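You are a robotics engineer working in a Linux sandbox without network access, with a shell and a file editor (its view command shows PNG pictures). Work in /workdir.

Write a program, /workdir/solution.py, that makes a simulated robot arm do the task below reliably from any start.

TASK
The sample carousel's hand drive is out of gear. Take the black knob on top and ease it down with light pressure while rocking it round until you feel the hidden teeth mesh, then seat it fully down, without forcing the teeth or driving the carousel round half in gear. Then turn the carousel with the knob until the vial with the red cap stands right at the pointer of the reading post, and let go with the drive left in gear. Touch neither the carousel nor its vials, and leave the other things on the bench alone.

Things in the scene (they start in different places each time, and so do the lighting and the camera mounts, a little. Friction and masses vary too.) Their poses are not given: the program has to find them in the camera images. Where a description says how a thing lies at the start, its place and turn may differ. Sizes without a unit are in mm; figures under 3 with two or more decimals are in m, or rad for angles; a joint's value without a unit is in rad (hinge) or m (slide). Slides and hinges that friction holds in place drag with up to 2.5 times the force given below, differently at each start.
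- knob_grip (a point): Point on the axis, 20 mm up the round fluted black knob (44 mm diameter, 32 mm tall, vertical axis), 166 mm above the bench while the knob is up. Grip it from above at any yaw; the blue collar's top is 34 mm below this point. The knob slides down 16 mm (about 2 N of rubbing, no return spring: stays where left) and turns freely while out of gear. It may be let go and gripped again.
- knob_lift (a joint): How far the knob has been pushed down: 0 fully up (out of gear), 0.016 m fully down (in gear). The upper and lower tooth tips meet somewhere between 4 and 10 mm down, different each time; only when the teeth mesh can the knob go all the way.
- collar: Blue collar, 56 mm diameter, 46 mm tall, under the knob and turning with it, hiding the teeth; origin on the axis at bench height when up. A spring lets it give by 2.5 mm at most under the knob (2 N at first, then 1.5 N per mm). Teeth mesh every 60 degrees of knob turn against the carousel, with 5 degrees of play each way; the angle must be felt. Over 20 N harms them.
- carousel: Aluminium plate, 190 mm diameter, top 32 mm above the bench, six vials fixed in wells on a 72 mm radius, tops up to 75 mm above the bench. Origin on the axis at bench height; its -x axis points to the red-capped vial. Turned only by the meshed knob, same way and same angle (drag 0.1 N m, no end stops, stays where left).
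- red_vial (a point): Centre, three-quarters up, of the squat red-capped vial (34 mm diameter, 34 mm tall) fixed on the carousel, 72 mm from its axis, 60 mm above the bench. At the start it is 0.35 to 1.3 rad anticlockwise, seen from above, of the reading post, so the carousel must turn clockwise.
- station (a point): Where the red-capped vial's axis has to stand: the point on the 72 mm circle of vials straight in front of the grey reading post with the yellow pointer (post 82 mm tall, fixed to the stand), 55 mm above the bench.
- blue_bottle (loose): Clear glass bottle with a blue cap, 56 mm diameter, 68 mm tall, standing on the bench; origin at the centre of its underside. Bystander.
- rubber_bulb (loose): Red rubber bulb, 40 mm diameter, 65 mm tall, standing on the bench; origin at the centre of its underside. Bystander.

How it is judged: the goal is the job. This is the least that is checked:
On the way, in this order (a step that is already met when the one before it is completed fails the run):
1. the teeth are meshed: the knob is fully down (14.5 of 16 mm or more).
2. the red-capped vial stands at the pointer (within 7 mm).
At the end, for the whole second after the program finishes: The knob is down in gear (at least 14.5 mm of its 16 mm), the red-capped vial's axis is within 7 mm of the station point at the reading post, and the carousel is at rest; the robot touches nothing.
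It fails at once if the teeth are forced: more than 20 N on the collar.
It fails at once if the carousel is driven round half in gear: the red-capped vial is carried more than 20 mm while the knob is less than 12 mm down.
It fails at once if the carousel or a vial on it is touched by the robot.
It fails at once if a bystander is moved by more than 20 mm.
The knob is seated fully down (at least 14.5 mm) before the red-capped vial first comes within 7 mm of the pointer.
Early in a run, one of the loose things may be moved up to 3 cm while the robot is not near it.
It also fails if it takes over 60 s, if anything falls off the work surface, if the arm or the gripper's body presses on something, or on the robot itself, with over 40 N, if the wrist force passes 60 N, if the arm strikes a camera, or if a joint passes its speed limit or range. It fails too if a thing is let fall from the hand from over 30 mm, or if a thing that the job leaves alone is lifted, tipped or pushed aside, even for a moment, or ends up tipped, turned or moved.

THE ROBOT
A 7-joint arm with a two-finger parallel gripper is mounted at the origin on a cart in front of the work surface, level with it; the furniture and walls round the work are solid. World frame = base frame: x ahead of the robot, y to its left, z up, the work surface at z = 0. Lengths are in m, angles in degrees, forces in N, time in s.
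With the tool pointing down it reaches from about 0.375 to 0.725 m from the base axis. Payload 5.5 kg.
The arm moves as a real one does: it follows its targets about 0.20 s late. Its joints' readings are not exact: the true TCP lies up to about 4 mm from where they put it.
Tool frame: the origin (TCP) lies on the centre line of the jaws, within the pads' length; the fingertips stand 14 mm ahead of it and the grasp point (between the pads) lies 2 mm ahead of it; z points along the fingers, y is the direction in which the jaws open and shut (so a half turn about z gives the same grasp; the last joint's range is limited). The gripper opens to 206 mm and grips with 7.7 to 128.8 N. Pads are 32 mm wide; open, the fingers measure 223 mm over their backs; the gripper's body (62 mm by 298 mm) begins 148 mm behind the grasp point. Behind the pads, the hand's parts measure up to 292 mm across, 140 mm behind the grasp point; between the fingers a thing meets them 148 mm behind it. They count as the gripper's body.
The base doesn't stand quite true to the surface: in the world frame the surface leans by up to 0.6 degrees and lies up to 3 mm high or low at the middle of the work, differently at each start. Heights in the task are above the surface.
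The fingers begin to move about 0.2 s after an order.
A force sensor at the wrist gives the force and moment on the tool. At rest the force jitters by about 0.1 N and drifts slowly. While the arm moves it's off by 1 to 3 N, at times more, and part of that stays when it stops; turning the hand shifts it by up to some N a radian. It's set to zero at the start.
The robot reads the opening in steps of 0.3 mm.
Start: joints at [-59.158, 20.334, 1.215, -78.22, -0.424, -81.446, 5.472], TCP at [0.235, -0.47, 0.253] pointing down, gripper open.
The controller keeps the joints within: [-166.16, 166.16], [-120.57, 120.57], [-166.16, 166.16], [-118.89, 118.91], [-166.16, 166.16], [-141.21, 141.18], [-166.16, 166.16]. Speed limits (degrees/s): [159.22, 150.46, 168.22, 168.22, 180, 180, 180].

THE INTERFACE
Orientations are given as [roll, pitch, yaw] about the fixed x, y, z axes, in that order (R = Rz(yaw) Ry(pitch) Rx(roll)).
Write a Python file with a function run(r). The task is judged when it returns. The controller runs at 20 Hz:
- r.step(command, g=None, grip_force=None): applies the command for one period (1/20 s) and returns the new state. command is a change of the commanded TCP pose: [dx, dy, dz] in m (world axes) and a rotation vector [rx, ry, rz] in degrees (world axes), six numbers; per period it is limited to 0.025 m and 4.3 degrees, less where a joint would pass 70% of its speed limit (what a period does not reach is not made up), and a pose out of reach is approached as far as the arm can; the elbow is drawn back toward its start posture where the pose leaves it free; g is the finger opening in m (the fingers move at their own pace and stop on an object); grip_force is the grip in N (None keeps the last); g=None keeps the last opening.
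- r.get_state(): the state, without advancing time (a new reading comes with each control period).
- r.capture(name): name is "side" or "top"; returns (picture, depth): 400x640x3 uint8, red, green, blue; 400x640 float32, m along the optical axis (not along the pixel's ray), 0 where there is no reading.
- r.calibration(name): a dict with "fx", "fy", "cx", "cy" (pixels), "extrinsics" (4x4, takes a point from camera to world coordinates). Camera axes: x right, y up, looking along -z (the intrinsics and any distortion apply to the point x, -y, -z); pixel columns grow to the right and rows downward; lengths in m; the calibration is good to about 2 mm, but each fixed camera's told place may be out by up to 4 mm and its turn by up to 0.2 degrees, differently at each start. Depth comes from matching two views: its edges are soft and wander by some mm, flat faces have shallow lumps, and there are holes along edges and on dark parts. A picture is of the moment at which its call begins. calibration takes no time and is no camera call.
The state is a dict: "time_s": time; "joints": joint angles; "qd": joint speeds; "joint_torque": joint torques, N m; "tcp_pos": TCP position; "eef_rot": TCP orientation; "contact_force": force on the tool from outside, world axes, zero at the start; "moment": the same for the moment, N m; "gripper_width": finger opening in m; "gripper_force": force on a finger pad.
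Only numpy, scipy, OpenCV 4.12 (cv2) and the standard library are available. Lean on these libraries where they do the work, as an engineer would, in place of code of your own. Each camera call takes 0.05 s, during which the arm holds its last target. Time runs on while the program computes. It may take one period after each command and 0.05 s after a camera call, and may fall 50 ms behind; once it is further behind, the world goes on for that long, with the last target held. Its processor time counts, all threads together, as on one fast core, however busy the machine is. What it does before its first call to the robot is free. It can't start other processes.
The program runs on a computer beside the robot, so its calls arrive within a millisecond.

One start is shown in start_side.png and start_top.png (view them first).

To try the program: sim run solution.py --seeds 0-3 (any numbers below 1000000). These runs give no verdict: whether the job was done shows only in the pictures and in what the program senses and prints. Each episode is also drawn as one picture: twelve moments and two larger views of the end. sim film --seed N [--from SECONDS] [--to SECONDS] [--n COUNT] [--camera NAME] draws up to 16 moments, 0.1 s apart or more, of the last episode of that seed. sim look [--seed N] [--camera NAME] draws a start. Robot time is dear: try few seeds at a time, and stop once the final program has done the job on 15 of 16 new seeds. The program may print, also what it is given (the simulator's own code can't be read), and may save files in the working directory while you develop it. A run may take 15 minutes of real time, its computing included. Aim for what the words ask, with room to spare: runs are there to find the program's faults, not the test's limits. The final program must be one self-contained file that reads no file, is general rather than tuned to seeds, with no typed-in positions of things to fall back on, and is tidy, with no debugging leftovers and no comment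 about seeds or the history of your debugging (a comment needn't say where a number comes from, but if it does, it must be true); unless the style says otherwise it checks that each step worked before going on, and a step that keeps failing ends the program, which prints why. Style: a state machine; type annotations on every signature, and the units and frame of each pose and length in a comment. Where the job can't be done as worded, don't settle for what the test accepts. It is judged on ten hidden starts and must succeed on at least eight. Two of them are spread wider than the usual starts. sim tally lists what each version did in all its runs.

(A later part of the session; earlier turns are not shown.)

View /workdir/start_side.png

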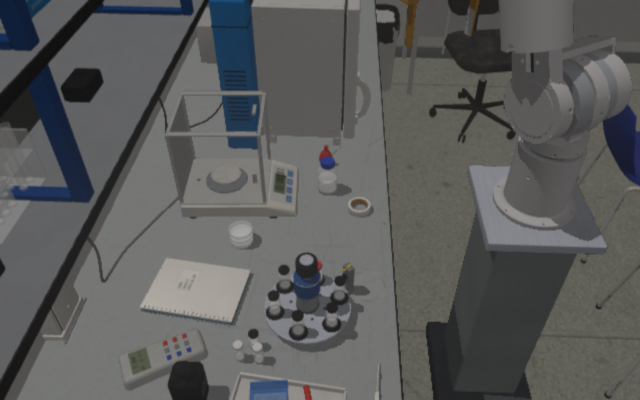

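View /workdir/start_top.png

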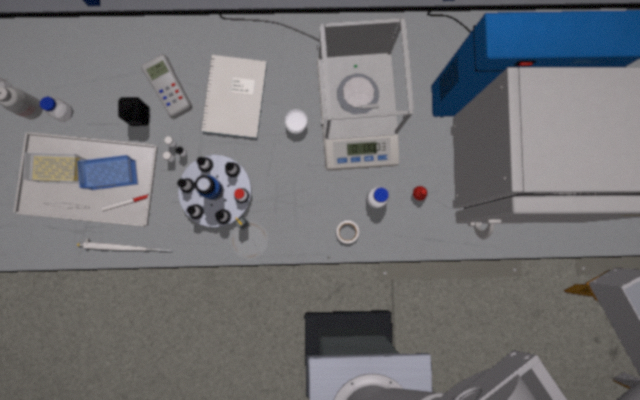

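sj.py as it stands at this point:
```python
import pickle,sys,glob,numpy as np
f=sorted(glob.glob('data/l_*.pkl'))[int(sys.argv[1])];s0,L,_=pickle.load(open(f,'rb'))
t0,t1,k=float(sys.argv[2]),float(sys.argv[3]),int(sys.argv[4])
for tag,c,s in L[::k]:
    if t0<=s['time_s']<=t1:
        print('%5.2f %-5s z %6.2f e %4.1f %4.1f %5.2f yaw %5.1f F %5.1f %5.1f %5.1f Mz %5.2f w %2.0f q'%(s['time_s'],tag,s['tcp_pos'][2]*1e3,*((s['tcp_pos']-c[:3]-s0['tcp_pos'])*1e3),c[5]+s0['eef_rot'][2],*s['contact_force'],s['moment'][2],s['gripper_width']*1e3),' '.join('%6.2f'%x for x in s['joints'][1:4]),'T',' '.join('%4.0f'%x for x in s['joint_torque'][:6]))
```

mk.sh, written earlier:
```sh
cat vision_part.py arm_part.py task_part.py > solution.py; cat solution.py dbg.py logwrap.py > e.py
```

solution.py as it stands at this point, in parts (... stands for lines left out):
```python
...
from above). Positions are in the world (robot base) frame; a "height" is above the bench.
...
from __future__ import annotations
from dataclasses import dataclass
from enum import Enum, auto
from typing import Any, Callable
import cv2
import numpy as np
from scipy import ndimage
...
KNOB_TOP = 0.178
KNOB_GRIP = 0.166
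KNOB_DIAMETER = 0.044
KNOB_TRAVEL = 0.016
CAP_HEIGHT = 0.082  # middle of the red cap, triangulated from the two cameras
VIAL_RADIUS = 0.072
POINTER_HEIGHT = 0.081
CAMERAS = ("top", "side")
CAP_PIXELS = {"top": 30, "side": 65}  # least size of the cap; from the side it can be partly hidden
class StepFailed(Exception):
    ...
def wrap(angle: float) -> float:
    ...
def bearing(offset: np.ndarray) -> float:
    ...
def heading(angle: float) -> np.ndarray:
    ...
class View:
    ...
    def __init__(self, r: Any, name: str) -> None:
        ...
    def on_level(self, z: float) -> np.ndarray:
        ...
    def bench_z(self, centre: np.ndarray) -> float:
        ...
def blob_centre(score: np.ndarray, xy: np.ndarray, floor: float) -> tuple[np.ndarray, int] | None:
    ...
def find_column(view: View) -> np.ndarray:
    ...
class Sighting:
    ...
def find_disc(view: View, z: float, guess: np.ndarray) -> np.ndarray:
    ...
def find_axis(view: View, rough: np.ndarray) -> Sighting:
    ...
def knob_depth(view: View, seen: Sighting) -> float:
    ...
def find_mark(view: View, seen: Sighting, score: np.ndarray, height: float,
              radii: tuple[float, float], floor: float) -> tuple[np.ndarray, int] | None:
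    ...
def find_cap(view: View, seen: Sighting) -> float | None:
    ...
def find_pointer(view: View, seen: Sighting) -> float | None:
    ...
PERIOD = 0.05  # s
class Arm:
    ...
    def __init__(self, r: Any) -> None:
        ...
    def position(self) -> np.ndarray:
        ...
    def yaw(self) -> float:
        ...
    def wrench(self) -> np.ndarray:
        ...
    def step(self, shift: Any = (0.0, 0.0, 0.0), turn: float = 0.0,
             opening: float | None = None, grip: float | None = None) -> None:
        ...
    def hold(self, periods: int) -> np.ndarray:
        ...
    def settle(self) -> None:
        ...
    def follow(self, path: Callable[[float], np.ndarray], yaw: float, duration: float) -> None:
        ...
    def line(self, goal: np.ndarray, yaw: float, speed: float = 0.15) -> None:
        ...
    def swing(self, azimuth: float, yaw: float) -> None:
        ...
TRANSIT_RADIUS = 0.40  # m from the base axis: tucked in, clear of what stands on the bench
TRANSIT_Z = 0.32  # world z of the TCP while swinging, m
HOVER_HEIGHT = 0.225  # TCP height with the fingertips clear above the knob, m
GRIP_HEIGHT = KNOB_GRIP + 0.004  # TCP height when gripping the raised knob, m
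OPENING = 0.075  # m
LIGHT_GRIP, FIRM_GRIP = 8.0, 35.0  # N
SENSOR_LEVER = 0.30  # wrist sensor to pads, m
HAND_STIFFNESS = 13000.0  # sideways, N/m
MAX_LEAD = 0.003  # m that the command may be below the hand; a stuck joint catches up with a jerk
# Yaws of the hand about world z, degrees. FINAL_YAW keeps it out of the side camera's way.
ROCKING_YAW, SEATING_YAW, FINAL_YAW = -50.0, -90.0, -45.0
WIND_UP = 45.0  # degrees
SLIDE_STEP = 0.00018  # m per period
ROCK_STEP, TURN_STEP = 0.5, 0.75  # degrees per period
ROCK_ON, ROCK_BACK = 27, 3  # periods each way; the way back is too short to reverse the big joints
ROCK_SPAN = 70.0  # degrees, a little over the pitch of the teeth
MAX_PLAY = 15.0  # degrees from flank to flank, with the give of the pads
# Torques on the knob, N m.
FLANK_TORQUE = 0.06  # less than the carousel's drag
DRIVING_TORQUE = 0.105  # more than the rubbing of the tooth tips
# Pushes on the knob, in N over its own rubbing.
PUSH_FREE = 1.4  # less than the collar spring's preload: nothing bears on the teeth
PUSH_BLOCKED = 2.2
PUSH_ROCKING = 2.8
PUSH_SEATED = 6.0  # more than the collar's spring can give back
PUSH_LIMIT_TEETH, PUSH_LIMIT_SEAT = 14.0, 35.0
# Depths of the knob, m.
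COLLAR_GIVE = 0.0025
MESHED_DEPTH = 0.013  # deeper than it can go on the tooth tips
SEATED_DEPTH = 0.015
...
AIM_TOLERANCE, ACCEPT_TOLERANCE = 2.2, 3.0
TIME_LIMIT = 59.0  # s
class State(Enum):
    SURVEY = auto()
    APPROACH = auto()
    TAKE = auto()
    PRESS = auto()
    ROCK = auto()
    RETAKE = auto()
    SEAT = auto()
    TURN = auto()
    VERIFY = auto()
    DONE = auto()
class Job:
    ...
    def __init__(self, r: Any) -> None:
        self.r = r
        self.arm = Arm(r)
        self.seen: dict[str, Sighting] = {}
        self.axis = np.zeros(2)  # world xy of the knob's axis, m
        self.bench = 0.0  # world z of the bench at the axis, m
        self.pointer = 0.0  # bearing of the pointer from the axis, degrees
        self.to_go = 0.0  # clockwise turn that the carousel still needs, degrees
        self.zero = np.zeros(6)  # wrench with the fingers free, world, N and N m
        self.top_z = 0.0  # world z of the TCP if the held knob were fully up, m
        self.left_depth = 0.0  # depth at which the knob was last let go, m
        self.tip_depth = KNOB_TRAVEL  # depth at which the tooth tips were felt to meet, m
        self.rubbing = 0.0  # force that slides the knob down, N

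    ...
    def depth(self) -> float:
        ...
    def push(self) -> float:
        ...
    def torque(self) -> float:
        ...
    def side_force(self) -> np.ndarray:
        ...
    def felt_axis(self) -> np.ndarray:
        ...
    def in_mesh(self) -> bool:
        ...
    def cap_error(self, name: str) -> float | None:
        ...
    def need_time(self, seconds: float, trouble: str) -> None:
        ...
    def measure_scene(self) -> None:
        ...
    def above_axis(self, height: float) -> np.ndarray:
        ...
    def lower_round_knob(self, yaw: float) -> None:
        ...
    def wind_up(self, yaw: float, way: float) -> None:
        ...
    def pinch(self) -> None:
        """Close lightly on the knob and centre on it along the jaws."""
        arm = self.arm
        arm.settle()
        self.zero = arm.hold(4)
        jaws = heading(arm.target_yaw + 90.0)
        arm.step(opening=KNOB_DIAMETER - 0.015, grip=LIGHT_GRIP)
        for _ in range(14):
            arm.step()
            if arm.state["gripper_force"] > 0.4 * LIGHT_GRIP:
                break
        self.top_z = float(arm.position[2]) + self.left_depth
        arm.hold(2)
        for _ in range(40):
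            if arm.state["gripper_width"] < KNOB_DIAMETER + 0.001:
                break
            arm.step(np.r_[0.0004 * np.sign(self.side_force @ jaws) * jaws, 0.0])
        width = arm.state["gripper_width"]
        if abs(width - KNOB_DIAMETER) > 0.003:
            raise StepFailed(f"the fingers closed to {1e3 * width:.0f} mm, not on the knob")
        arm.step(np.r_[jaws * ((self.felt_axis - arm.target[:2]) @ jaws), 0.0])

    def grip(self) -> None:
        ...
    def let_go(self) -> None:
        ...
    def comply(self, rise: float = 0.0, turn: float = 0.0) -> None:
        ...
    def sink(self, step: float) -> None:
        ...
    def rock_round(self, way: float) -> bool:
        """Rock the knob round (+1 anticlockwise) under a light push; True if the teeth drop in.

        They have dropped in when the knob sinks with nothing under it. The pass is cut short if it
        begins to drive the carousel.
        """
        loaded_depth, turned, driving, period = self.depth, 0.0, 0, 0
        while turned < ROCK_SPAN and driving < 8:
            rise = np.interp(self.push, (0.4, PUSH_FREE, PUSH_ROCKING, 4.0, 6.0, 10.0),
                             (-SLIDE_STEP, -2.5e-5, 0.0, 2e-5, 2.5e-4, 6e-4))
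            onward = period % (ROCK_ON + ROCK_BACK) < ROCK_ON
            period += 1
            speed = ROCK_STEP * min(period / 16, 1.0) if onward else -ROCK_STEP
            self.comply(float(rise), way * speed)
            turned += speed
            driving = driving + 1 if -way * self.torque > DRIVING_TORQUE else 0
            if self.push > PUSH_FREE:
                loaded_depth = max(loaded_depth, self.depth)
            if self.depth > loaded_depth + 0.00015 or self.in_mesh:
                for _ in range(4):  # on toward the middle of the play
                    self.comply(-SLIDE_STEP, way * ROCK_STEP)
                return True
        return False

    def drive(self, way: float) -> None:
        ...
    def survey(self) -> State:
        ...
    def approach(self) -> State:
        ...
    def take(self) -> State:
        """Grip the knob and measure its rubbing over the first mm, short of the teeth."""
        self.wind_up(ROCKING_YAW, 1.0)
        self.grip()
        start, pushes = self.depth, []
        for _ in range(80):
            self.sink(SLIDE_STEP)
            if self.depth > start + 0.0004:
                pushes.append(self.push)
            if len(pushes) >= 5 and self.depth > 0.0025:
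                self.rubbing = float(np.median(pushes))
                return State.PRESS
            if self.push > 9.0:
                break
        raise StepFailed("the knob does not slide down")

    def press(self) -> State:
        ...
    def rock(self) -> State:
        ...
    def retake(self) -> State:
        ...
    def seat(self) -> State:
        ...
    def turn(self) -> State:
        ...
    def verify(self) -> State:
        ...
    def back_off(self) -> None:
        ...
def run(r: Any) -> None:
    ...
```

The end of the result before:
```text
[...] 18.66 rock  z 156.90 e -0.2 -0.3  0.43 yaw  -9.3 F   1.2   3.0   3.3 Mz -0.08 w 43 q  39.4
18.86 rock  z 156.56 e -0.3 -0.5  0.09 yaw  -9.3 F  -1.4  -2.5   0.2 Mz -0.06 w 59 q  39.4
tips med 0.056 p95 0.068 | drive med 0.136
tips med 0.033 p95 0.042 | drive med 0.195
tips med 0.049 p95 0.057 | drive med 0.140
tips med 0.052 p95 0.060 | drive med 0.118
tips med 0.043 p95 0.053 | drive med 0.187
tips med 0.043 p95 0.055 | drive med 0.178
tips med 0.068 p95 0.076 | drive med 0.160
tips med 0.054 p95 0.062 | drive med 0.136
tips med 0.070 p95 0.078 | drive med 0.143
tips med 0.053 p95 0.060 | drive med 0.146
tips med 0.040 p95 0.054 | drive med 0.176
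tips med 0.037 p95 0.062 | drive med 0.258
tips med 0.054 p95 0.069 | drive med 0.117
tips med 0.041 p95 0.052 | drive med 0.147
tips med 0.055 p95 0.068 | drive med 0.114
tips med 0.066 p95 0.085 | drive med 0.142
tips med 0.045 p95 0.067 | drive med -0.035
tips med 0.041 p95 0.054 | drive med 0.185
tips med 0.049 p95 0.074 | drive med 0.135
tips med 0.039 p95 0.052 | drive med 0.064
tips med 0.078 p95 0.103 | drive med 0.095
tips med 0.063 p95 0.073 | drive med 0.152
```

```bash
cd /workdir; python - <<'E'
s=open('task_part.py').read()
def rep(a,b):
    global s
    assert a in s,a
    s=s.replace(a,b)
rep("DRIVING_TORQUE = 0.105  # more than the rubbing of the tooth tips\n","DRIVING_TORQUE = 0.105  # more than the rubbing of the tooth tips\nTORQUE_DRIFT = 0.0015  # of the sensor's zero, per degree that the hand turns\n")
rep("        self.top_z = 0.0 ","        self.zero_yaw = 0.0  # yaw at which that was read, degrees\n        self.top_z = 0.0 ")
rep("        self.zero = arm.hold(4)\n","        self.zero, self.zero_yaw = arm.hold(4), arm.target_yaw\n")
rep("            driving = driving + 1 if -way * self.torque > DRIVING_TORQUE else 0\n","            drift = TORQUE_DRIFT * abs(self.arm.target_yaw - self.zero_yaw)\n            driving = driving + 1 if -way * self.torque > DRIVING_TORQUE + drift else 0\n")
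open('task_part.py','w').write(s)
E
sh mk.sh; for s in 411 500-507 508-515; do sim run solution.py --seeds $s | grep -v -e printed -e drawn; done; sim tally | tail -1; ls -t pics | head -2; sed -n 285,345p solution.py
```

```text
seed 411: ran (39.63 s, 0.08 s of it while the program computed)
  peaks (forces smoothed over 0.04 s; joint_speed as a share of its limit): {'wrist_N': 14.43, 'joint_speed': 0.4}
    Done: the knob is 16.0 mm down and the red cap is 0.3 mm from the pointer.
1 run
seed 500: ran (37.51 s, 0.11 s of it while the program computed)
  peaks (forces smoothed over 0.04 s; joint_speed as a share of its limit): {'wrist_N': 12.75, 'joint_speed': 0.4}
    Done: the knob is 15.8 mm down and the red cap is 0.1 mm from the pointer.
seed 501: ran (40.25 s, 0.1 s of it while the program computed)
  peaks (forces smoothed over 0.04 s; joint_speed as a share of its limit): {'wrist_N': 14.04, 'joint_speed': 0.4}
    Done: the knob is 15.7 mm down and the red cap is 0.5 mm from the pointer.
seed 502: ran (35.48 s, 0.08 s of it while the program computed)
  peaks (forces smoothed over 0.04 s; joint_speed as a share of its limit): {'wrist_N': 12.34, 'joint_speed': 0.4}
    Done: the knob is 16.0 mm down and the red cap is 0.0 mm from the pointer.
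seed 503: ran (38.25 s, 0.1 s of it while the program computed)
  peaks (forces smoothed over 0.04 s; joint_speed as a share of its limit): {'wrist_N': 17.85, 'joint_speed': 0.4}
    Done: the knob is 16.0 mm down and the red cap is 0.5 mm from the pointer.
seed 504: ran (41.08 s, 0.12 s of it while the program computed)
  peaks (forces smoothed over 0.04 s; joint_speed as a share of its limit): {'wrist_N': 13.28, 'joint_speed': 0.4}
    Done: the knob is 15.9 mm down and the red cap is 0.2 mm from the pointer.
seed 505: ran (39.73 s, 0.13 s of it while the program computed)
  peaks (forces smoothed over 0.04 s; joint_speed as a share of its limit): {'wrist_N': 14.84, 'joint_speed': 0.4}
    Done: the knob is 16.0 mm down and the red cap is 0.8 mm from the pointer.
seed 506: ran (37.33 s, 0.07 s of it while the program computed)
  peaks (forces smoothed over 0.04 s; joint_speed as a share of its limit): {'wrist_N': 12.35, 'joint_speed': 0.4}
    Done: the knob is 15.8 mm down and the red cap is 0.2 mm from the pointer.
seed 507: ran (32.37 s, 0.07 s of it while the program computed)
  peaks (forces smoothed over 0.04 s; joint_speed as a share of its limit): {'wrist_N': 15.5, 'joint_speed': 0.4}
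    Done: the knob is 16.0 mm down and the red cap is 0.5 mm from the pointer.
8 run
seed 508: ran (35.68 s, 0.07 s of it while the program computed)
  peaks (forces smoothed over 0.04 s; joint_speed as a share of its limit): {'wrist_N': 12.78, 'joint_speed': 0.4}
    Done: the knob is 16.0 mm down and the red cap is 1.7 mm from the pointer.
seed 509: ran (38.56 s, 0.06 s of it while the program computed)
  peaks (forces smoothed over 0.04 s; joint_speed as a share of its limit): {'wrist_N': 15.25, 'joint_speed': 0.4}
    Done: the knob is 16.0 mm down and the red cap is 1.6 mm from the pointer.
seed 510: ran (31.22 s, 0.07 s of it while the program computed)
  peaks (forces smoothed over 0.04 s; joint_speed as a share of its limit): {'wrist_N': 16.42, 'joint_speed': 0.4}
    Done: the knob is 16.0 mm down and the red cap is 0.3 mm from the pointer.
seed 511: ran (37.32 s, 0.07 s of it while the program computed)
  peaks (forces smoothed over 0.04 s; joint_speed as a share of its limit): {'wrist_N': 13.43, 'joint_speed': 0.4}
    Done: the knob is 16.0 mm down and the red cap is 0.6 mm from the pointer.
seed 512: ran (36.73 s, 0.08 s of it while the program computed)
  peaks (forces smoothed over 0.04 s; joint_speed as a share of its limit): {'wrist_N': 21.84, 'joint_speed': 0.41}
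    Done: the knob is 15.9 mm down and the red cap is 0.9 mm from the pointer.
seed 513: ran (33.35 s, 0.05 s of it while the program computed)
  peaks (forces smoothed over 0.04 s; joint_speed as a share of its limit): {'wrist_N': 12.91, 'joint_speed': 0.4}
    Done: the knob is 16.0 mm down and the red cap is 1.3 mm from the pointer.
seed 514: ran (40.01 s, 0.06 s of it while the program computed)
  peaks (forces smoothed over 0.04 s; joint_speed as a share of its limit): {'wrist_N': 12.14, 'joint_speed': 0.4}
    Done: the knob is 15.8 mm down and the red cap is 1.3 mm from the pointer.
seed 515: ran (38.5 s, 0.1 s of it while the program computed)
  peaks (forces smoothed over 0.04 s; joint_speed as a share of its limit): {'wrist_N': 14.94, 'joint_speed': 0.4}
    Done: the knob is 16.0 mm down and the red cap is 0.4 mm from the pointer.
8 run
version 19, solution.py as it stands: 17 runs, on seeds 411,500-515; peak wrist force 22 N, highest fall 0 mm, largest shift of a thing to be left alone 2 mm
film_120_515.png
film_120_514.png
MAX_PLAY = 15.0  # degrees from flank to flank, with the give of the pads
# Torques on the knob, N m.
FLANK_TORQUE = 0.06  # less than the carousel's drag
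DRIVING_TORQUE = 0.105  # more than the rubbing of the tooth tips
TORQUE_DRIFT = 0.0015  # of the sensor's zero, per degree that the hand turns
# Pushes on the knob, in N over its own rubbing.
PUSH_FREE = 1.4  # less than the collar spring's preload: nothing bears on the teeth
PUSH_BLOCKED = 2.2
PUSH_ROCKING = 2.8
PUSH_SEATED = 6.0  # more than the collar's spring can give back
PUSH_LIMIT_TEETH, PUSH_LIMIT_SEAT = 14.0, 35.0
# Depths of the knob, m.
COLLAR_GIVE = 0.0025
MESHED_DEPTH = 0.013  # deeper than it can go on the tooth tips
SEATED_DEPTH = 0.015
# Errors of the carousel's angle, degrees; one degree is 1.26 mm at the vial.
AIM_TOLERANCE, ACCEPT_TOLERANCE = 2.2, 3.0
TIME_LIMIT = 59.0  # s


class State(Enum):
    SURVEY = auto()
    APPROACH = auto()
    TAKE = auto()
    PRESS = auto()
    ROCK = auto()
    RETAKE = auto()
    SEAT = auto()
    TURN = auto()
    VERIFY = auto()
    DONE = auto()


class Job:
    """One method per state; each checks its own result and returns the next state.

    Turning the hand swings the elbow, which then drifts back, and a joint that reverses sticks and
    throws the hand off by some mm. So each loaded move is prepared with the fingers open (see
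    wind_up), and the knob is let go as the move ends.
    """

    def __init__(self, r: Any) -> None:
        self.r = r
        self.arm = Arm(r)
        self.seen: dict[str, Sighting] = {}
        self.axis = np.zeros(2)  # world xy of the knob's axis, m
        self.bench = 0.0  # world z of the bench at the axis, m
        self.pointer = 0.0  # bearing of the pointer from the axis, degrees
        self.to_go = 0.0  # clockwise turn that the carousel still needs, degrees
        self.zero = np.zeros(6)  # wrench with the fingers free, world, N and N m
        self.zero_yaw = 0.0  # yaw at which that was read, degrees
        self.top_z = 0.0  # world z of the TCP if the held knob were fully up, m
        self.left_depth = 0.0  # depth at which the knob was last let go, m
        self.tip_depth = KNOB_TRAVEL  # depth at which the tooth tips were felt to meet, m
        self.rubbing = 0.0  # force that slides the knob down, N

    # -- senses

    @property
    def depth(self) -> float:
        """How far the held knob is pushed down, m."""
```

```bash
cd /workdir; sim run e.py --seeds 512 | grep -e peaks -e maxpush -e Done; python - <<'E'
import pickle,glob,numpy as np
s0,L,_=pickle.load(open(sorted(glob.glob('data/l_*.pkl'))[-1],'rb'))
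F=np.array([l[2]['contact_force'] for l in L]);n=np.linalg.norm(F,axis=1)
for i in np.argsort(-n)[:4]:print(L[i][0],round(L[i][2]['time_s'],2),F[i].round(1),L[i][2]['gripper_width'])
E
grep -n -i -e seed -e pickle -e 'open(' solution.py; sim tally | tail -2
```

View /workdir/pics/film_120_512.png

```text
  peaks (forces smoothed over 0.04 s; joint_speed as a share of its limit): {'wrist_N': 22.67, 'joint_speed': 0.41}
    Done: the knob is 15.9 mm down and the red cap is 1.0 mm from the pointer.
       take  maxpush 1.6 depth -0.3..2.6 side 8.2 Mz 0.046
       press maxpush 2.8 depth 2.8..4.9 side 7.3 Mz 0.022
       rock  maxpush 12.9 depth 2.8..8.9 side 11.4 Mz 0.134
       retak maxpush -1.2 depth 9.8..9.8 side 0.7 Mz 0.012
       seat  maxpush 6.5 depth 9.8..16.1 side 4.5 Mz 0.015
       turn  maxpush 5.1 depth 16.0..16.1 side 7.5 Mz 0.148
take 12.32 [  8.5   3.9 -21.1] 0.043359999999999996
take 12.28 [  8.8   4.1 -21. ] 0.043359999999999996
take 11.68 [14.7 10.8 -9.6] 0.047153999999999995
take 12.38 [  7.8   3.8 -18.1] 0.043359999999999996
version 19, solution.py as it stands: 17 runs, on seeds 411,500-515; peak wrist force 22 N, highest fall 0 mm, largest shift of a thing to be left alone 2 mm
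version 20, e.py: 1 runs, on seeds 512; peak wrist force 23 N, highest fall 0 mm, largest shift of a thing to be left alone 1 mm
```

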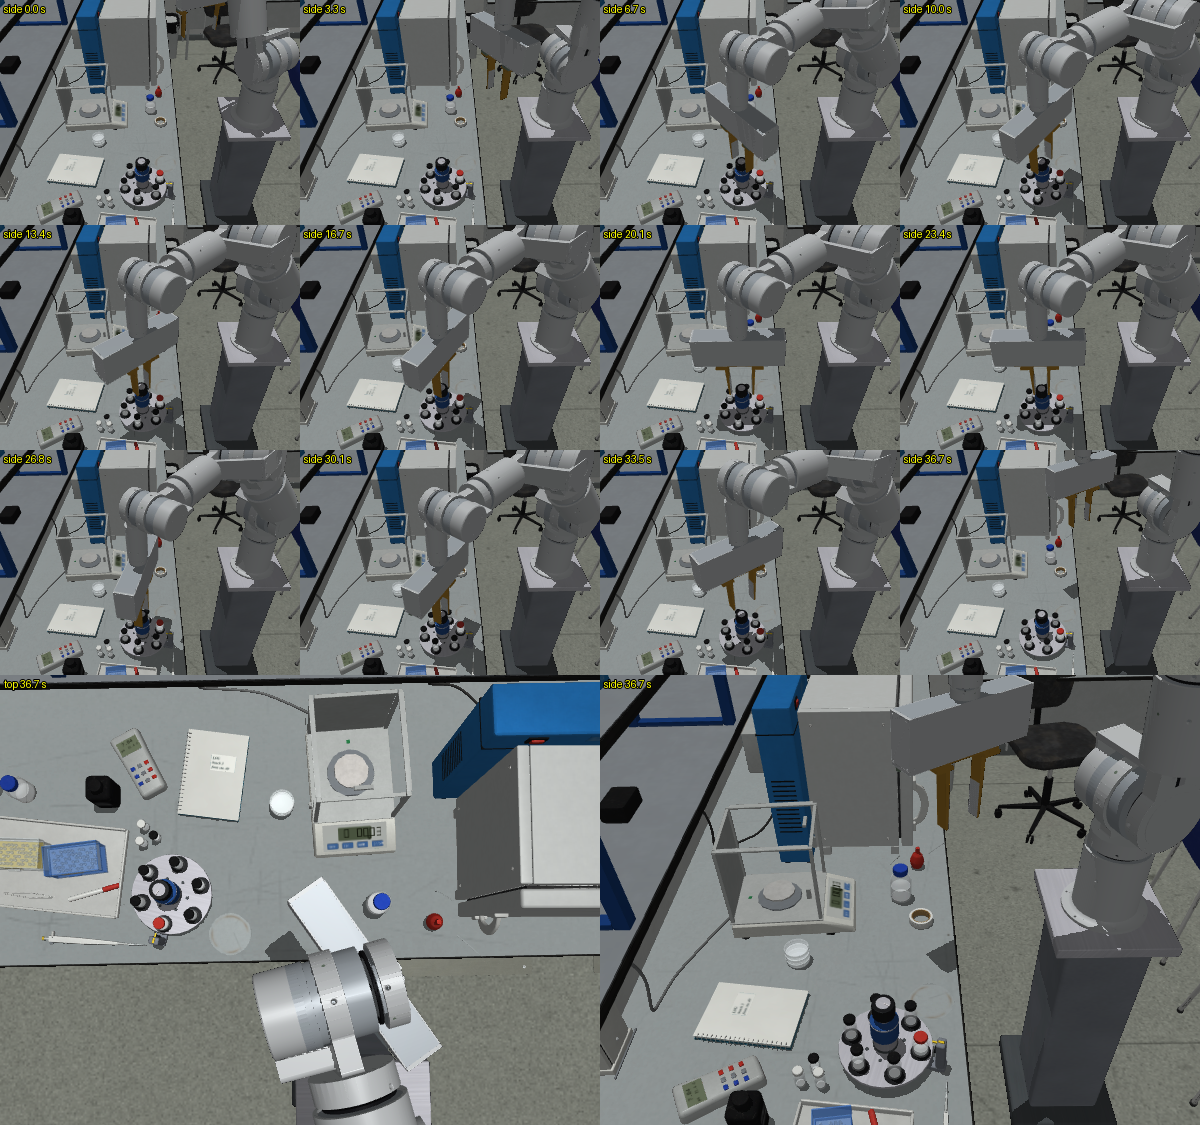

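```bash
cd /workdir; python sj.py -1 9.6 19.5 2
```

```text
 9.62 take  z 169.34 e  1.8  1.1  0.43 yaw -24.0 F  -0.1   0.1   0.0 Mz -0.00 w 75 q  46.46   6.90 -46.41 T   18  -70  -20   39    3   -5
 9.72 take  z 169.34 e  1.8  1.1  0.43 yaw -30.8 F  -0.4   0.5   0.9 Mz -0.00 w 75 q  46.73   5.78 -46.00 T   18  -71  -20   39    3   -5
 9.82 take  z 169.33 e  1.8  1.1  0.42 yaw -36.8 F  -0.0   0.3   0.5 Mz -0.01 w 75 q  46.98   4.77 -45.64 T   17  -71  -19   38    3   -5
 9.93 take  z 169.34 e  1.9  1.1  0.43 yaw -41.9 F  -0.1  -0.7   0.8 Mz -0.00 w 75 q  47.20   3.90 -45.33 T   17  -72  -19   38    3   -5
10.03 take  z 169.34 e  1.9  1.1  0.43 yaw -45.8 F  -0.7  -0.0   0.3 Mz -0.01 w 75 q  47.38   3.21 -45.08 T   16  -73  -18   38    3   -5
10.12 take  z 169.34 e  1.9  1.1  0.43 yaw -48.5 F  -0.2  -0.0  -0.7 Mz -0.01 w 75 q  47.50   2.71 -44.90 T   16  -74  -18   38    3   -5
10.22 take  z 169.33 e  1.9  1.0  0.42 yaw -49.8 F  -0.1  -0.2  -0.0 Mz -0.01 w 75 q  47.58   2.41 -44.80 T   16  -74  -17   38    3   -5
10.32 take  z 169.33 e  2.0  1.0  0.41 yaw -50.0 F  -0.3   0.2   0.0 Mz -0.00 w 75 q  47.60   2.34 -44.77 T   14  -76  -15   37    2   -5
10.43 take  z 169.33 e  1.8  0.9  0.42 yaw -50.0 F  -0.2   0.2   0.1 Mz -0.01 w 75 q  47.60   2.34 -44.77 T    2  -89    5   31   -2   -5
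10.53 take  z 169.13 e  0.7  1.4  0.22 yaw -50.0 F  -0.1  -0.3   0.1 Mz -0.00 w 75 q  47.60   2.46 -44.77 T  -14 -107   15   22   -8   -5
10.62 take  z 168.51 e -0.3  3.2 -0.40 yaw -50.0 F  -0.1   0.4   0.3 Mz -0.00 w 75 q  47.60   2.93 -44.80 T  -24 -131    7   15   -7   -5
10.72 take  z 167.10 e -1.2  3.1 -1.81 yaw -50.0 F  -0.1   0.6  -0.1 Mz -0.01 w 75 q  47.58   3.42 -44.99 T  -21 -146    4   18   -7   -5
10.82 take  z 166.98 e -1.2  1.4 -1.93 yaw -50.0 F  -0.1   0.1  -0.1 Mz -0.01 w 75 q  47.44   3.79 -45.24 T  -17 -141    6   21   -7   -5
10.93 take  z 168.10 e -0.4  0.1 -0.81 yaw -50.0 F  -0.2  -0.3   0.1 Mz  0.01 w 75 q  47.25   4.10 -45.40 T  -16 -134    8   20   -7   -4
11.03 take  z 169.11 e  0.2 -0.3  0.20 yaw -50.0 F   0.2  -0.0   0.3 Mz  0.00 w 75 q  47.09   4.41 -45.50 T  -16 -132    8   19   -7   -4
11.12 take  z 169.43 e  0.2 -0.5  0.52 yaw -50.0 F   0.1   0.2   0.3 Mz  0.00 w 75 q  46.99   4.73 -45.61 T  -17 -134    7   19   -7   -3
11.22 take  z 169.34 e -0.1 -0.6  0.42 yaw -50.0 F   0.2  -0.0  -0.1 Mz -0.00 w 75 q  46.92   5.02 -45.72 T  -17 -135    7   19   -7   -3
11.32 take  z 169.23 e -0.3 -0.7  0.32 yaw -50.0 F   0.2   0.1  -0.0 Mz -0.00 w 75 q  46.86   5.30 -45.83 T  -18 -136    7   19   -7   -2
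11.43 take  z 169.24 e -0.4 -0.8  0.33 yaw -50.0 F   0.1   0.0  -0.0 Mz -0.00 w 75 q  46.79   5.56 -45.93 T  -17 -136    8   19   -7   -1
11.53 take  z 169.29 e -0.4 -0.9  0.38 yaw -50.0 F   0.1  -0.1   0.1 Mz -0.00 w 69 q  46.72   5.81 -46.02 T  -17 -135    8   19   -7    0
11.62 take  z 169.49 e  0.0 -0.6  0.58 yaw -50.0 F  15.5  12.3  -2.1 Mz -0.04 w 49 q  46.66   6.06 -46.08 T  -17 -135    7   16   -7   -2
11.72 take  z 169.74 e  1.1  0.5  0.82 yaw -50.0 F  13.6   9.8 -10.6 Mz -0.05 w 47 q  46.61   6.32 -46.11 T  -17 -140    6   14   -7   -2
11.82 take  z 169.65 e  0.5 -0.0  0.74 yaw -50.0 F  12.8   9.9  -6.4 Mz -0.03 w 47 q  46.57   6.55 -46.18 T  -17 -136    7   15   -7   -2
11.93 take  z 169.63 e  0.2 -0.3  0.72 yaw -50.0 F  12.6   9.6  -6.0 Mz -0.04 w 46 q  46.55   6.79 -46.19 T  -17 -132    7   20   -7   -3
12.03 take  z 169.52 e -0.0 -0.5  0.61 yaw -50.0 F  12.6   9.9  -0.5 Mz -0.03 w 45 q  46.55   7.05 -46.19 T  -17 -122    7   28   -6   -6
12.12 take  z 169.45 e -0.4 -0.8  0.54 yaw -50.0 F  12.7   9.5  -0.5 Mz -0.04 w 44 q  46.55   7.32 -46.18 T  -17 -110    7   34   -6   -8
12.22 take  z 169.71 e -0.1 -0.3  0.80 yaw -50.0 F   8.3   4.3 -16.4 Mz -0.04 w 43 q  46.56   7.59 -46.10 T  -16  -97    7   40   -7   -9
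12.32 take  z 169.78 e -0.1 -0.3  1.23 yaw -50.0 F   8.5   3.9 -21.1 Mz -0.05 w 43 q  46.56   7.84 -46.06 T  -15  -96    6   42   -7   -8
12.43 take  z 169.70 e -0.1 -0.2  1.51 yaw -50.0 F   6.8   3.5 -14.9 Mz -0.03 w 43 q  46.56   8.05 -46.06 T  -16  -99    7   40   -7   -8
12.53 take  z 169.63 e  0.0 -0.2  1.80 yaw -50.0 F   4.5   2.5  -9.2 Mz -0.00 w 43 q  46.55   8.22 -46.06 T  -17 -102    8   36   -7   -7
12.62 take  z 169.57 e  0.1 -0.1  2.09 yaw -50.0 F   3.0   2.2  -4.1 Mz  0.01 w 43 q  46.55   8.37 -46.06 T  -17  -99    8   34   -7   -6
12.72 take  z 169.49 e  0.1 -0.1  2.38 yaw -50.0 F   2.2   2.0   0.2 Mz  0.02 w 43 q  46.55   8.52 -46.05 T  -18  -91    8   33   -7   -6
12.82 take  z 169.42 e  0.2 -0.1  2.67 yaw -50.0 F   0.6   1.5   1.3 Mz  0.02 w 43 q  46.55   8.67 -46.05 T  -18  -84    8   31   -7   -5
12.93 take  z 169.32 e  0.3  0.0  2.93 yaw -50.0 F  -1.3   0.0   1.3 Mz  0.02 w 43 q  46.55   8.80 -46.06 T  -18  -79    8   27   -8   -4
13.03 take  z 169.23 e  0.5  0.2  2.95 yaw -50.0 F  -3.9  -1.6   1.5 Mz  0.02 w 43 q  46.55   8.94 -46.06 T  -18  -75    8   20   -8   -2
13.12 take  z 168.88 e  0.4  0.1  2.74 yaw -50.0 F  -2.5   0.1   1.6 Mz  0.02 w 43 q  46.55   9.07 -46.10 T  -18  -73    8   19   -8   -1
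13.22 take  z 168.25 e  0.1 -0.2  2.47 yaw -50.0 F   2.8   4.8   1.3 Mz -0.01 w 43 q  46.55   9.20 -46.19 T  -19  -72    7   17   -8    1
13.32 take  z 167.73 e -0.0 -0.3  2.31 yaw -50.0 F   4.3   6.0   1.2 Mz -0.03 w 43 q  46.55   9.33 -46.27 T  -19  -74    7   15   -8    2
13.43 take  z 167.21 e -0.1 -0.3  2.15 yaw -50.0 F   4.2   5.9   1.3 Mz -0.02 w 43 q  46.55   9.45 -46.34 T  -19  -76    7   15   -8    2
13.53 press z 166.67 e -0.1 -0.3  1.97 yaw -50.0 F   4.2   5.8   1.2 Mz -0.01 w 43 q  46.55   9.56 -46.42 T  -19  -78    7   15   -8    2
13.62 press z 166.13 e -0.1 -0.4  1.79 yaw -50.0 F   4.3   6.0   1.2 Mz -0.02 w 43 q  46.55   9.66 -46.49 T  -19  -80    7   15   -8    2
13.72 press z 165.61 e -0.1 -0.4  1.63 yaw -50.0 F   4.1   6.1   1.3 Mz -0.02 w 43 q  46.55   9.76 -46.57 T  -19  -82    7   15   -8    2
13.82 press z 165.10 e -0.2 -0.4  1.48 yaw -50.0 F   4.2   6.0   1.3 Mz -0.01 w 43 q  46.55   9.86 -46.64 T  -19  -84    7   15   -8    2
13.93 press z 164.62 e -0.2 -0.4  1.37 yaw -50.0 F   3.9   6.0   4.1 Mz -0.02 w 43 q  46.55   9.95 -46.71 T  -19  -86    7   15   -8    2
14.03 rock  z 164.21 e -0.2 -0.4  0.94 yaw -49.9 F   3.5   5.9   4.7 Mz -0.02 w 43 q  46.55  10.04 -46.77 T  -19  -88    7   14   -8    2
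14.12 rock  z 163.82 e -0.2 -0.4  0.54 yaw -49.7 F   3.6   5.9   5.3 Mz -0.04 w 43 q  46.55  10.13 -46.82 T  -19  -91    7   14   -8    2
14.22 rock  z 163.52 e -0.2 -0.4  0.18 yaw -49.4 F   3.3   6.0   5.7 Mz -0.06 w 43 q  46.55  10.24 -46.86 T  -19  -94    8   14   -8    2
14.32 rock  z 163.25 e -0.2 -0.4 -0.23 yaw -48.9 F   3.3   5.9   6.1 Mz -0.07 w 43 q  46.55  10.36 -46.90 T  -19  -99    8   14   -8    2
14.43 rock  z 162.98 e -0.2 -0.4 -0.76 yaw -48.3 F   3.2   5.8   6.6 Mz -0.09 w 43 q  46.55  10.51 -46.93 T  -19 -104    8   14   -8    2
14.53 rock  z 162.70 e -0.2 -0.4 -1.40 yaw -47.6 F   2.9   5.6   6.9 Mz -0.09 w 43 q  46.55  10.68 -46.96 T  -19 -110    8   14   -8    1
14.62 rock  z 162.42 e -0.1 -0.3 -2.12 yaw -46.7 F   1.7   4.8   7.2 Mz -0.10 w 43 q  46.55  10.86 -47.00 T  -19 -116    8   14   -8    0
14.72 rock  z 162.14 e -0.0 -0.3 -2.90 yaw -45.8 F   0.4   3.4   7.7 Mz -0.10 w 43 q  46.55  11.06 -47.03 T  -19 -124    9   15   -8   -1
14.82 rock  z 161.94 e  0.2 -0.1 -3.99 yaw -44.8 F  -3.0   1.1  14.2 Mz -0.12 w 43 q  46.55  11.27 -47.05 T  -19 -131    9   15   -8   -2
14.93 rock  z 162.02 e  0.2 -0.0 -5.10 yaw -43.8 F  -3.7  -0.6   7.1 Mz -0.11 w 43 q  46.52  11.50 -47.08 T  -19 -131    9   18   -8   -3
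15.03 rock  z 162.32 e  0.2 -0.0 -5.02 yaw -42.8 F  -1.6   0.5   2.5 Mz -0.09 w 43 q  46.48  11.75 -47.09 T  -18 -140    9   20   -8   -5
15.12 rock  z 163.58 e  0.1 -0.1 -3.58 yaw -41.8 F  -1.0   1.3   0.8 Mz -0.07 w 43 q  46.37  11.99 -47.09 T  -18 -141    8   18   -8   -5
15.22 rock  z 165.31 e  0.1 -0.1 -1.48 yaw -40.8 F  -1.3   1.1  -3.4 Mz -0.02 w 43 q  46.20  12.20 -47.14 T  -18 -136    8   18   -8   -4
15.32 rock  z 166.20 e -0.0 -0.2 -0.24 yaw -40.8 F   0.3   2.8  -4.0 Mz -0.02 w 43 q  46.07  12.39 -47.26 T  -19 -135    8   20   -8   -4
15.43 rock  z 166.61 e -0.2 -0.3  0.54 yaw -41.8 F   2.3   4.6  -3.5 Mz -0.02 w 43 q  45.99  12.53 -47.34 T  -16 -133    4   20   -8   -3
15.53 rock  z 166.72 e -0.2 -0.3  1.01 yaw -40.8 F   3.0   5.1  -3.5 Mz -0.01 w 43 q  45.97  12.53 -47.36 T  -15 -134    1   17   -7   -2
15.62 rock  z 166.65 e -0.3 -0.4  1.30 yaw -39.8 F   3.9   6.0   0.5 Mz -0.04 w 43 q  45.97  12.53 -47.37 T  -20 -136    6   15   -8   -1
15.72 rock  z 166.53 e -0.4 -0.7  1.53 yaw -38.8 F   5.5   9.9   1.0 Mz -0.04 w 43 q  45.96  12.56 -47.42 T  -22 -135    9   13   -8    0
15.82 rock  z 166.46 e -0.4 -0.6  1.83 yaw -37.8 F   5.2   9.0   1.0 Mz -0.04 w 43 q  45.92  12.71 -47.50 T  -20 -132    7   13   -8    0
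15.93 rock  z 166.14 e -0.4 -0.6  1.87 yaw -36.8 F   5.6   8.5   1.3 Mz -0.04 w 43 q  45.88  12.87 -47.62 T  -20 -132    7   14   -8    0
16.02 rock  z 165.76 e -0.4 -0.6  1.84 yaw -35.8 F   5.9   8.5   1.3 Mz -0.04 w 43 q  45.85  13.02 -47.72 T  -20 -133    7   14   -8    0
16.12 rock  z 165.38 e -0.4 -0.6  1.83 yaw -34.8 F   5.3   8.7   1.3 Mz -0.04 w 43 q  45.83  13.17 -47.83 T  -20 -133    7   14   -8    0
16.23 rock  z 165.02 e -0.4 -0.6  1.82 yaw -33.8 F   5.3   8.9   1.1 Mz -0.03 w 43 q  45.80  13.31 -47.93 T  -20 -132    7   14   -8    0
16.32 rock  z 164.67 e -0.4 -0.6  1.83 yaw -32.8 F   5.5   8.9   1.4 Mz -0.04 w 43 q  45.78  13.44 -48.03 T  -20 -132    7   14   -8    0
16.43 rock  z 164.31 e -0.4 -0.6  1.84 yaw -31.8 F   5.9   8.9   1.5 Mz -0.04 w 43 q  45.76  13.57 -48.12 T  -20 -132    7   14   -8    0
16.52 rock  z 163.95 e -0.4 -0.6  1.84 yaw -30.8 F   5.3   9.0   1.3 Mz -0.03 w 43 q  45.73  13.69 -48.22 T  -20 -132    7   14   -8    0
16.62 rock  z 163.57 e -0.4 -0.6  1.82 yaw -29.8 F   5.3   9.0   1.2 Mz -0.03 w 43 q  45.71  13.81 -48.32 T  -20 -132    7   14   -8    0
16.73 rock  z 163.21 e -0.4 -0.6  1.82 yaw -28.8 F   5.7   9.1   1.1 Mz -0.04 w 43 q  45.69  13.92 -48.41 T  -20 -132    7   14   -8    0
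16.82 rock  z 162.85 e -0.4 -0.6  1.82 yaw -28.8 F   5.4   8.9   1.2 Mz -0.03 w 43 q  45.67  14.03 -48.50 T  -20 -132    7   14   -8    0
16.93 rock  z 162.49 e -0.4 -0.6  1.81 yaw -29.8 F   5.8   8.6   1.2 Mz -0.03 w 43 q  45.66  14.10 -48.58 T  -17 -130    3   15   -7    0
17.02 rock  z 162.36 e -0.4 -0.6  2.05 yaw -28.8 F   5.0   7.4   1.2 Mz -0.03 w 43 q  45.66  14.10 -48.60 T  -12 -125   -6   15   -5    1
17.12 rock  z 162.26 e -0.4 -0.5  2.31 yaw -27.8 F   4.5   6.8   1.3 Mz -0.04 w 43 q  45.66  14.10 -48.61 T  -14 -125   -5   14   -5    2
17.23 rock  z 161.85 e -0.4 -0.5  2.26 yaw -26.8 F   5.9   6.4   1.3 Mz -0.03 w 43 q  45.66  14.10 -48.68 T  -18 -128   -0   14   -6    1
17.32 rock  z 161.33 e -0.5 -0.5  2.10 yaw -25.8 F   6.6   6.6   1.4 Mz -0.04 w 43 q  45.66  14.10 -48.76 T  -20 -130    6   14   -7    1
17.43 rock  z 160.82 e -0.3 -0.7  1.95 yaw -24.8 F   4.9   9.2   1.2 Mz -0.04 w 43 q  45.66  14.11 -48.84 T  -20 -133    9   14   -8    0
17.52 rock  z 160.28 e -0.4 -0.6  1.59 yaw -24.3 F   5.5   9.1   1.1 Mz -0.04 w 43 q  45.66  14.20 -48.93 T  -20 -135    7   14   -8    0
17.62 rock  z 159.81 e -0.4 -0.6  1.11 yaw -24.3 F   6.0   8.9   1.3 Mz -0.03 w 43 q  45.66  14.29 -49.00 T  -18 -135    5   15   -8    0
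17.73 rock  z 159.57 e -0.5 -0.8  0.87 yaw -24.3 F   0.2  -0.2  -0.0 Mz  0.00 w 49 q  45.66  14.29 -49.04 T  -17 -133    3   17   -7    0
17.82 rock  z 159.19 e -0.9 -1.1  0.07 yaw -24.3 F  -0.4  -0.0  -0.1 Mz  0.00 w 69 q  45.66  14.29 -49.10 T  -14 -131   -3   20   -6    2
17.93 retak z 159.13 e -1.0 -1.2  0.01 yaw -25.1 F  -0.4   0.2   0.1 Mz -0.00 w 74 q  45.66  14.29 -49.11 T   -9 -128  -12   23   -3    3
18.02 retak z 159.16 e -0.8 -1.5  0.04 yaw -27.8 F  -0.4   0.7  -0.1 Mz  0.01 w 75 q  45.66  14.26 -49.11 T    4 -119  -25   30    1    4
18.12 retak z 159.35 e  0.3 -3.9  0.24 yaw -32.0 F  -0.6   0.5  -0.5 Mz  0.01 w 75 q  45.66  13.91 -49.10 T   25 -100  -23   42    4    5
18.23 retak z 160.37 e  1.3 -5.5  1.26 yaw -37.5 F  -0.6  -0.2  -0.1 Mz  0.01 w 75 q  45.66  13.27 -48.97 T   26  -76  -21   42    3    4
18.32 retak z 162.29 e  2.1 -5.2  3.17 yaw -44.1 F  -0.0  -0.2   0.9 Mz  0.01 w 75 q  45.69  12.47 -48.65 T   24  -59  -23   40    4    3
18.43 retak z 163.07 e  2.5 -4.6  3.95 yaw -51.4 F  -0.0  -0.8   0.2 Mz  0.01 w 75 q  45.85  11.50 -48.26 T   21  -62  -23   39    3    2
18.52 retak z 162.94 e  2.7 -4.2  3.82 yaw -59.0 F  -0.4  -0.2   0.5 Mz  0.01 w 75 q  46.11  10.37 -47.85 T   20  -67  -22   39    3    1
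18.62 retak z 162.73 e  3.0 -4.0  3.62 yaw -66.6 F  -0.5  -0.1   0.1 Mz  0.01 w 75 q  46.39   9.18 -47.41 T   19  -69  -21   39    3   -0
18.73 retak z 162.68 e  3.4 -3.6  3.56 yaw -73.6 F  -0.8  -0.3  -0.4 Mz -0.00 w 75 q  46.67   7.99 -46.97 T   18  -70  -20   39    3   -2
18.82 retak z 162.69 e  3.8 -3.3  3.57 yaw -79.7 F   0.5  -0.1  -0.0 Mz -0.01 w 75 q  46.94   6.87 -46.56 T   17  -71  -19   38    3   -3
18.93 retak z 162.69 e  4.1 -3.0  3.58 yaw -84.6 F  -0.1   0.8  -0.2 Mz -0.00 w 75 q  47.18   5.90 -46.21 T   17  -73  -18   38    3   -4
19.02 retak z 162.68 e  4.5 -2.7  3.56 yaw -88.0 F   0.2  -0.3   0.0 Mz -0.00 w 75 q  47.37   5.12 -45.92 T   16  -74  -17   38    3   -5
19.12 retak z 162.67 e  4.4 -2.9  3.55 yaw -89.8 F   0.4  -0.3   0.6 Mz -0.01 w 75 q  47.51   4.58 -45.73 T   15  -75  -16   37    3   -5
19.23 retak z 162.66 e  4.4 -2.9  3.55 yaw -90.0 F   0.2  -0.5   0.2 Mz -0.01 w 75 q  47.58   4.31 -45.63 T   15  -75  -15   37    3   -5
19.32 retak z 162.66 e  4.4 -3.0  3.55 yaw -90.0 F   0.3  -0.1   0.3 Mz -0.01 w 75 q  47.58   4.28 -45.62 T   15  -69   -9   38    2   -5
19.43 retak z 162.41 e  3.7 -3.6  3.29 yaw -90.0 F   0.1  -0.4   0.3 Mz -0.00 w 75 q  47.60   4.28 -45.62 T   14  -68   10   37   -1   -5
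```

```bash
cd /workdir; python - <<'E'
s=open('task_part.py').read()
def rep(a,b):
    global s
    assert a in s,a
    s=s.replace(a,b)
rep('''        self.wind_up(ROCKING_YAW, 1.0)
        self.grip()
''','''        self.wind_up(ROCKING_YAW, 1.0)
        expected = self.arm.target[:2]
        self.grip()
        if np.linalg.norm(self.arm.target[:2] - expected) > MAX_RECENTRING:
            self.let_go()
            self.wind_up(ROCKING_YAW, 1.0)
            self.grip()
''')
rep("WIND_UP = 45.0  # degrees\n","WIND_UP = 45.0  # degrees\nMAX_RECENTRING = 0.0018  # m; a larger sideways shift on gripping can undo the wind-up\n")
rep("= 14.0, 35.0","= 16.0, 35.0")
open('task_part.py','w').write(s)
E
sh mk.sh; sim run e.py --seeds 512 | grep -v drawn; sim run e.py --seeds 600-607 | grep -e ^seed.*ran -e peaks -e 'rock  max' -e Done -e Stopped
```

```text
seed 512: ran (39.78 s, 0.13 s of it while the program computed)
  peaks (forces smoothed over 0.04 s; joint_speed as a share of its limit): {'wrist_N': 22.77, 'joint_speed': 0.41}
  printed:
      8.5 approach depth -0.23 push 0.2 rub 0.0 togo 32.3 yaw 40.0 
     17.9 take     depth 2.60 push 0.1 rub 1.4 togo 32.3 yaw -50.0 (array([2.3, 3.1]), array([0.555, 0.44 ]), 164)
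     18.5 press    depth 4.84 push 3.1 rub 1.4 togo 32.3 yaw -50.0 
     21.4 rock     depth 7.09 push -0.9 rub 1.4 togo 32.3 yaw -31.2 
     24.8 retake   depth 7.06 push -1.0 rub 1.4 togo 32.3 yaw -90.0 
     25.2 press    depth 7.85 push -0.2 rub 1.4 togo 32.3 yaw -90.0 
     28.5 seat     depth 16.61 push -1.2 rub 1.4 togo 32.3 yaw -90.0 
     35.5 turn     depth 15.99 push -1.2 rub 1.4 togo -0.0 yaw -48.5 
     35.5 turn     depth 15.99 push -1.2 rub 1.4 togo -0.0 yaw -48.5 
          camera depth 15.90
    Done: the knob is 15.9 mm down and the red cap is 0.7 mm from the pointer.
     38.3 verify   depth -150.64 push -1.5 rub 1.4 togo 0.6 yaw -48.5 
       take  maxpush 1.5 depth -0.2..2.6 side 8.0 Mz 0.041
       press maxpush 3.1 depth 2.8..7.8 side 4.5 Mz 0.034
       rock  maxpush 4.5 depth 5.0..6.4 side 4.7 Mz 0.087
       retak maxpush -1.0 depth 7.1..7.1 side 0.6 Mz 0.011
       seat  maxpush 6.4 depth 8.0..16.1 side 4.4 Mz 0.017
       turn  maxpush 5.5 depth 16.0..16.1 side 7.1 Mz 0.146
       s:31.7/-121.8 s:28.7/-48.7 s:24.1/-48.6 s:19.6/-48.6 s:15.0/-48.6 s:10.5/-48.6 s:6.0/-48.6 s:1.7/-48.5 s:-0.0/-48.5 s:-0.0/-48.5 t:1.1/-49.6 s:0.0/-48.5
    data/l_1799221412943.pkl
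1 run
seed 600: ran (43.18 s, 0.23 s of it while the program computed)
  peaks (forces smoothed over 0.04 s; joint_speed as a share of its limit): {'wrist_N': 14.05, 'joint_speed': 0.4}
    Done: the knob is 16.0 mm down and the red cap is 0.1 mm from the pointer.
       rock  maxpush 5.9 depth 7.8..10.5 side 6.0 Mz 0.074
seed 601: ran (43.73 s, 0.08 s of it while the program computed)
  peaks (forces smoothed over 0.04 s; joint_speed as a share of its limit): {'wrist_N': 20.04, 'joint_speed': 0.4}
    Done: the knob is 15.8 mm down and the red cap is 0.5 mm from the pointer.
       rock  maxpush 4.8 depth 6.7..8.9 side 6.3 Mz 0.076
seed 602: ran (32.63 s, 0.13 s of it while the program computed)
  peaks (forces smoothed over 0.04 s; joint_speed as a share of its limit): {'wrist_N': 10.93, 'joint_speed': 0.4}
    Done: the knob is 16.0 mm down and the red cap is 1.3 mm from the pointer.
       rock  maxpush 3.9 depth 4.6..5.6 side 5.1 Mz 0.061
seed 603: ran (33.29 s, 0.14 s of it while the program computed)
  peaks (forces smoothed over 0.04 s; joint_speed as a share of its limit): {'wrist_N': 16.72, 'joint_speed': 0.4}
    Done: the knob is 16.0 mm down and the red cap is 0.4 mm from the pointer.
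       rock  maxpush 3.7 depth 5.9..7.6 side 5.9 Mz 0.056
seed 604: ran (38.58 s, 0.07 s of it while the program computed)
  peaks (forces smoothed over 0.04 s; joint_speed as a share of its limit): {'wrist_N': 11.25, 'joint_speed': 0.4}
    Done: the knob is 16.0 mm down and the red cap is 0.6 mm from the pointer.
       rock  maxpush 3.8 depth 4.3..6.0 side 6.0 Mz 0.059
seed 605: ran (39.26 s, 0.06 s of it while the program computed)
  peaks (forces smoothed over 0.04 s; joint_speed as a share of its limit): {'wrist_N': 19.01, 'joint_speed': 0.4}
    Done: the knob is 16.0 mm down and the red cap is 2.0 mm from the pointer.
       rock  maxpush 4.2 depth 8.1..9.5 side 6.1 Mz 0.079
seed 606: ran (32.17 s, 0.22 s of it while the program computed)
  peaks (forces smoothed over 0.04 s; joint_speed as a share of its limit): {'wrist_N': 12.82, 'joint_speed': 0.4}
    Done: the knob is 16.0 mm down and the red cap is 0.9 mm from the pointer.
       rock  maxpush 3.6 depth 8.3..9.4 side 5.3 Mz 0.060
seed 607: ran (34.8 s, 0.15 s of it while the program computed)
  peaks (forces smoothed over 0.04 s; joint_speed as a share of its limit): {'wrist_N': 10.74, 'joint_speed': 0.4}
    Done: the knob is 16.0 mm down and the red cap is 0.0 mm from the pointer.
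       rock  maxpush 4.1 depth 7.1..8.3 side 5.7 Mz 0.080
```

```bash
cd /workdir; sim run solution.py --seeds 608-615 | grep -v -e printed -e drawn; sim tally | tail -3; cat vision_part.py arm_part.py task_part.py | cmp - solution.py && echo same
```

```text
seed 608: ran (46.48 s, 0.07 s of it while the program computed)
  peaks (forces smoothed over 0.04 s; joint_speed as a share of its limit): {'wrist_N': 24.2, 'joint_speed': 0.4}
    Done: the knob is 16.0 mm down and the red cap is 1.5 mm from the pointer.
seed 609: ran (38.22 s, 0.07 s of it while the program computed)
  peaks (forces smoothed over 0.04 s; joint_speed as a share of its limit): {'wrist_N': 12.51, 'joint_speed': 0.4}
    Done: the knob is 15.9 mm down and the red cap is 0.3 mm from the pointer.
seed 610: ran (34.47 s, 0.12 s of it while the program computed)
  peaks (forces smoothed over 0.04 s; joint_speed as a share of its limit): {'wrist_N': 10.32, 'joint_speed': 0.4}
    Done: the knob is 16.0 mm down and the red cap is 0.3 mm from the pointer.
seed 611: ran (36.77 s, 0.07 s of it while the program computed)
  peaks (forces smoothed over 0.04 s; joint_speed as a share of its limit): {'wrist_N': 11.5, 'joint_speed': 0.4}
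    Done: the knob is 15.8 mm down and the red cap is 0.4 mm from the pointer.
seed 612: ran (39.97 s, 0.07 s of it while the program computed)
  peaks (forces smoothed over 0.04 s; joint_speed as a share of its limit): {'wrist_N': 19.54, 'joint_speed': 0.4}
    Done: the knob is 15.8 mm down and the red cap is 0.6 mm from the pointer.
seed 613: ran (39.22 s, 0.07 s of it while the program computed)
  peaks (forces smoothed over 0.04 s; joint_speed as a share of its limit): {'wrist_N': 13.16, 'joint_speed': 0.4}
    Done: the knob is 15.8 mm down and the red cap is 0.7 mm from the pointer.
seed 614: ran (34.61 s, 0.11 s of it while the program computed)
  peaks (forces smoothed over 0.04 s; joint_speed as a share of its limit): {'wrist_N': 10.8, 'joint_speed': 0.4}
    Done: the knob is 16.0 mm down and the red cap is 1.7 mm from the pointer.
seed 615: ran (35.82 s, 0.07 s of it while the program computed)
  peaks (forces smoothed over 0.04 s; joint_speed as a share of its limit): {'wrist_N': 11.2, 'joint_speed': 0.4}
    Done: the knob is 15.9 mm down and the red cap is 0.4 mm from the pointer.
8 run
version 20, e.py: 1 runs, on seeds 512; peak wrist force 23 N, highest fall 0 mm, largest shift of a thing to be left alone 1 mm
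version 21, e.py: 9 runs, on seeds 512,600-607; peak wrist force 23 N, highest fall 0 mm, largest shift of a thing to be left alone 2 mm
version 22, solution.py as it stands: 8 runs, on seeds 608-615; peak wrist force 24 N, highest fall 0 mm, largest shift of a thing to be left alone 2 mm
same
```

```bash
cd /workdir; sim run e.py --seeds 608 | grep -e ran -e peaks -e maxpush -e Done; python - <<'E'
import pickle,glob,numpy as np
s0,L,_=pickle.load(open(sorted(glob.glob('data/l_*.pkl'))[-1],'rb'))
F=np.array([l[2]['contact_force'] for l in L]);n=np.linalg.norm(F,axis=1)
for i in np.argsort(-n)[:3]:print(L[i][0],round(L[i][2]['time_s'],2),F[i].round(1),L[i][2]['gripper_width'])
E
```

```text
seed 608: ran (47.13 s, 0.17 s of it while the program computed)
  peaks (forces smoothed over 0.04 s; joint_speed as a share of its limit): {'wrist_N': 24.26, 'joint_speed': 0.4}
    Done: the knob is 16.0 mm down and the red cap is 1.3 mm from the pointer.
       take  maxpush 2.1 depth -0.1..2.7 side 9.3 Mz 0.047
       press maxpush 3.3 depth 2.9..12.9 side 4.4 Mz 0.026
       rock  maxpush 4.9 depth 10.0..11.7 side 7.4 Mz 0.061
       retak maxpush -0.6 depth 12.1..12.1 side 2.1 Mz 0.022
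       seat  maxpush 6.6 depth 13.1..16.2 side 3.9 Mz 0.014
       turn  maxpush 4.2 depth 15.8..16.0 side 11.0 Mz 0.151
take 12.24 [  9.3   5.3 -22.3] 0.043359999999999996
take 12.29 [  9.1   5.  -22.5] 0.043359999999999996
take 12.19 [  9.5   5.7 -19.4] 0.043359999999999996
```

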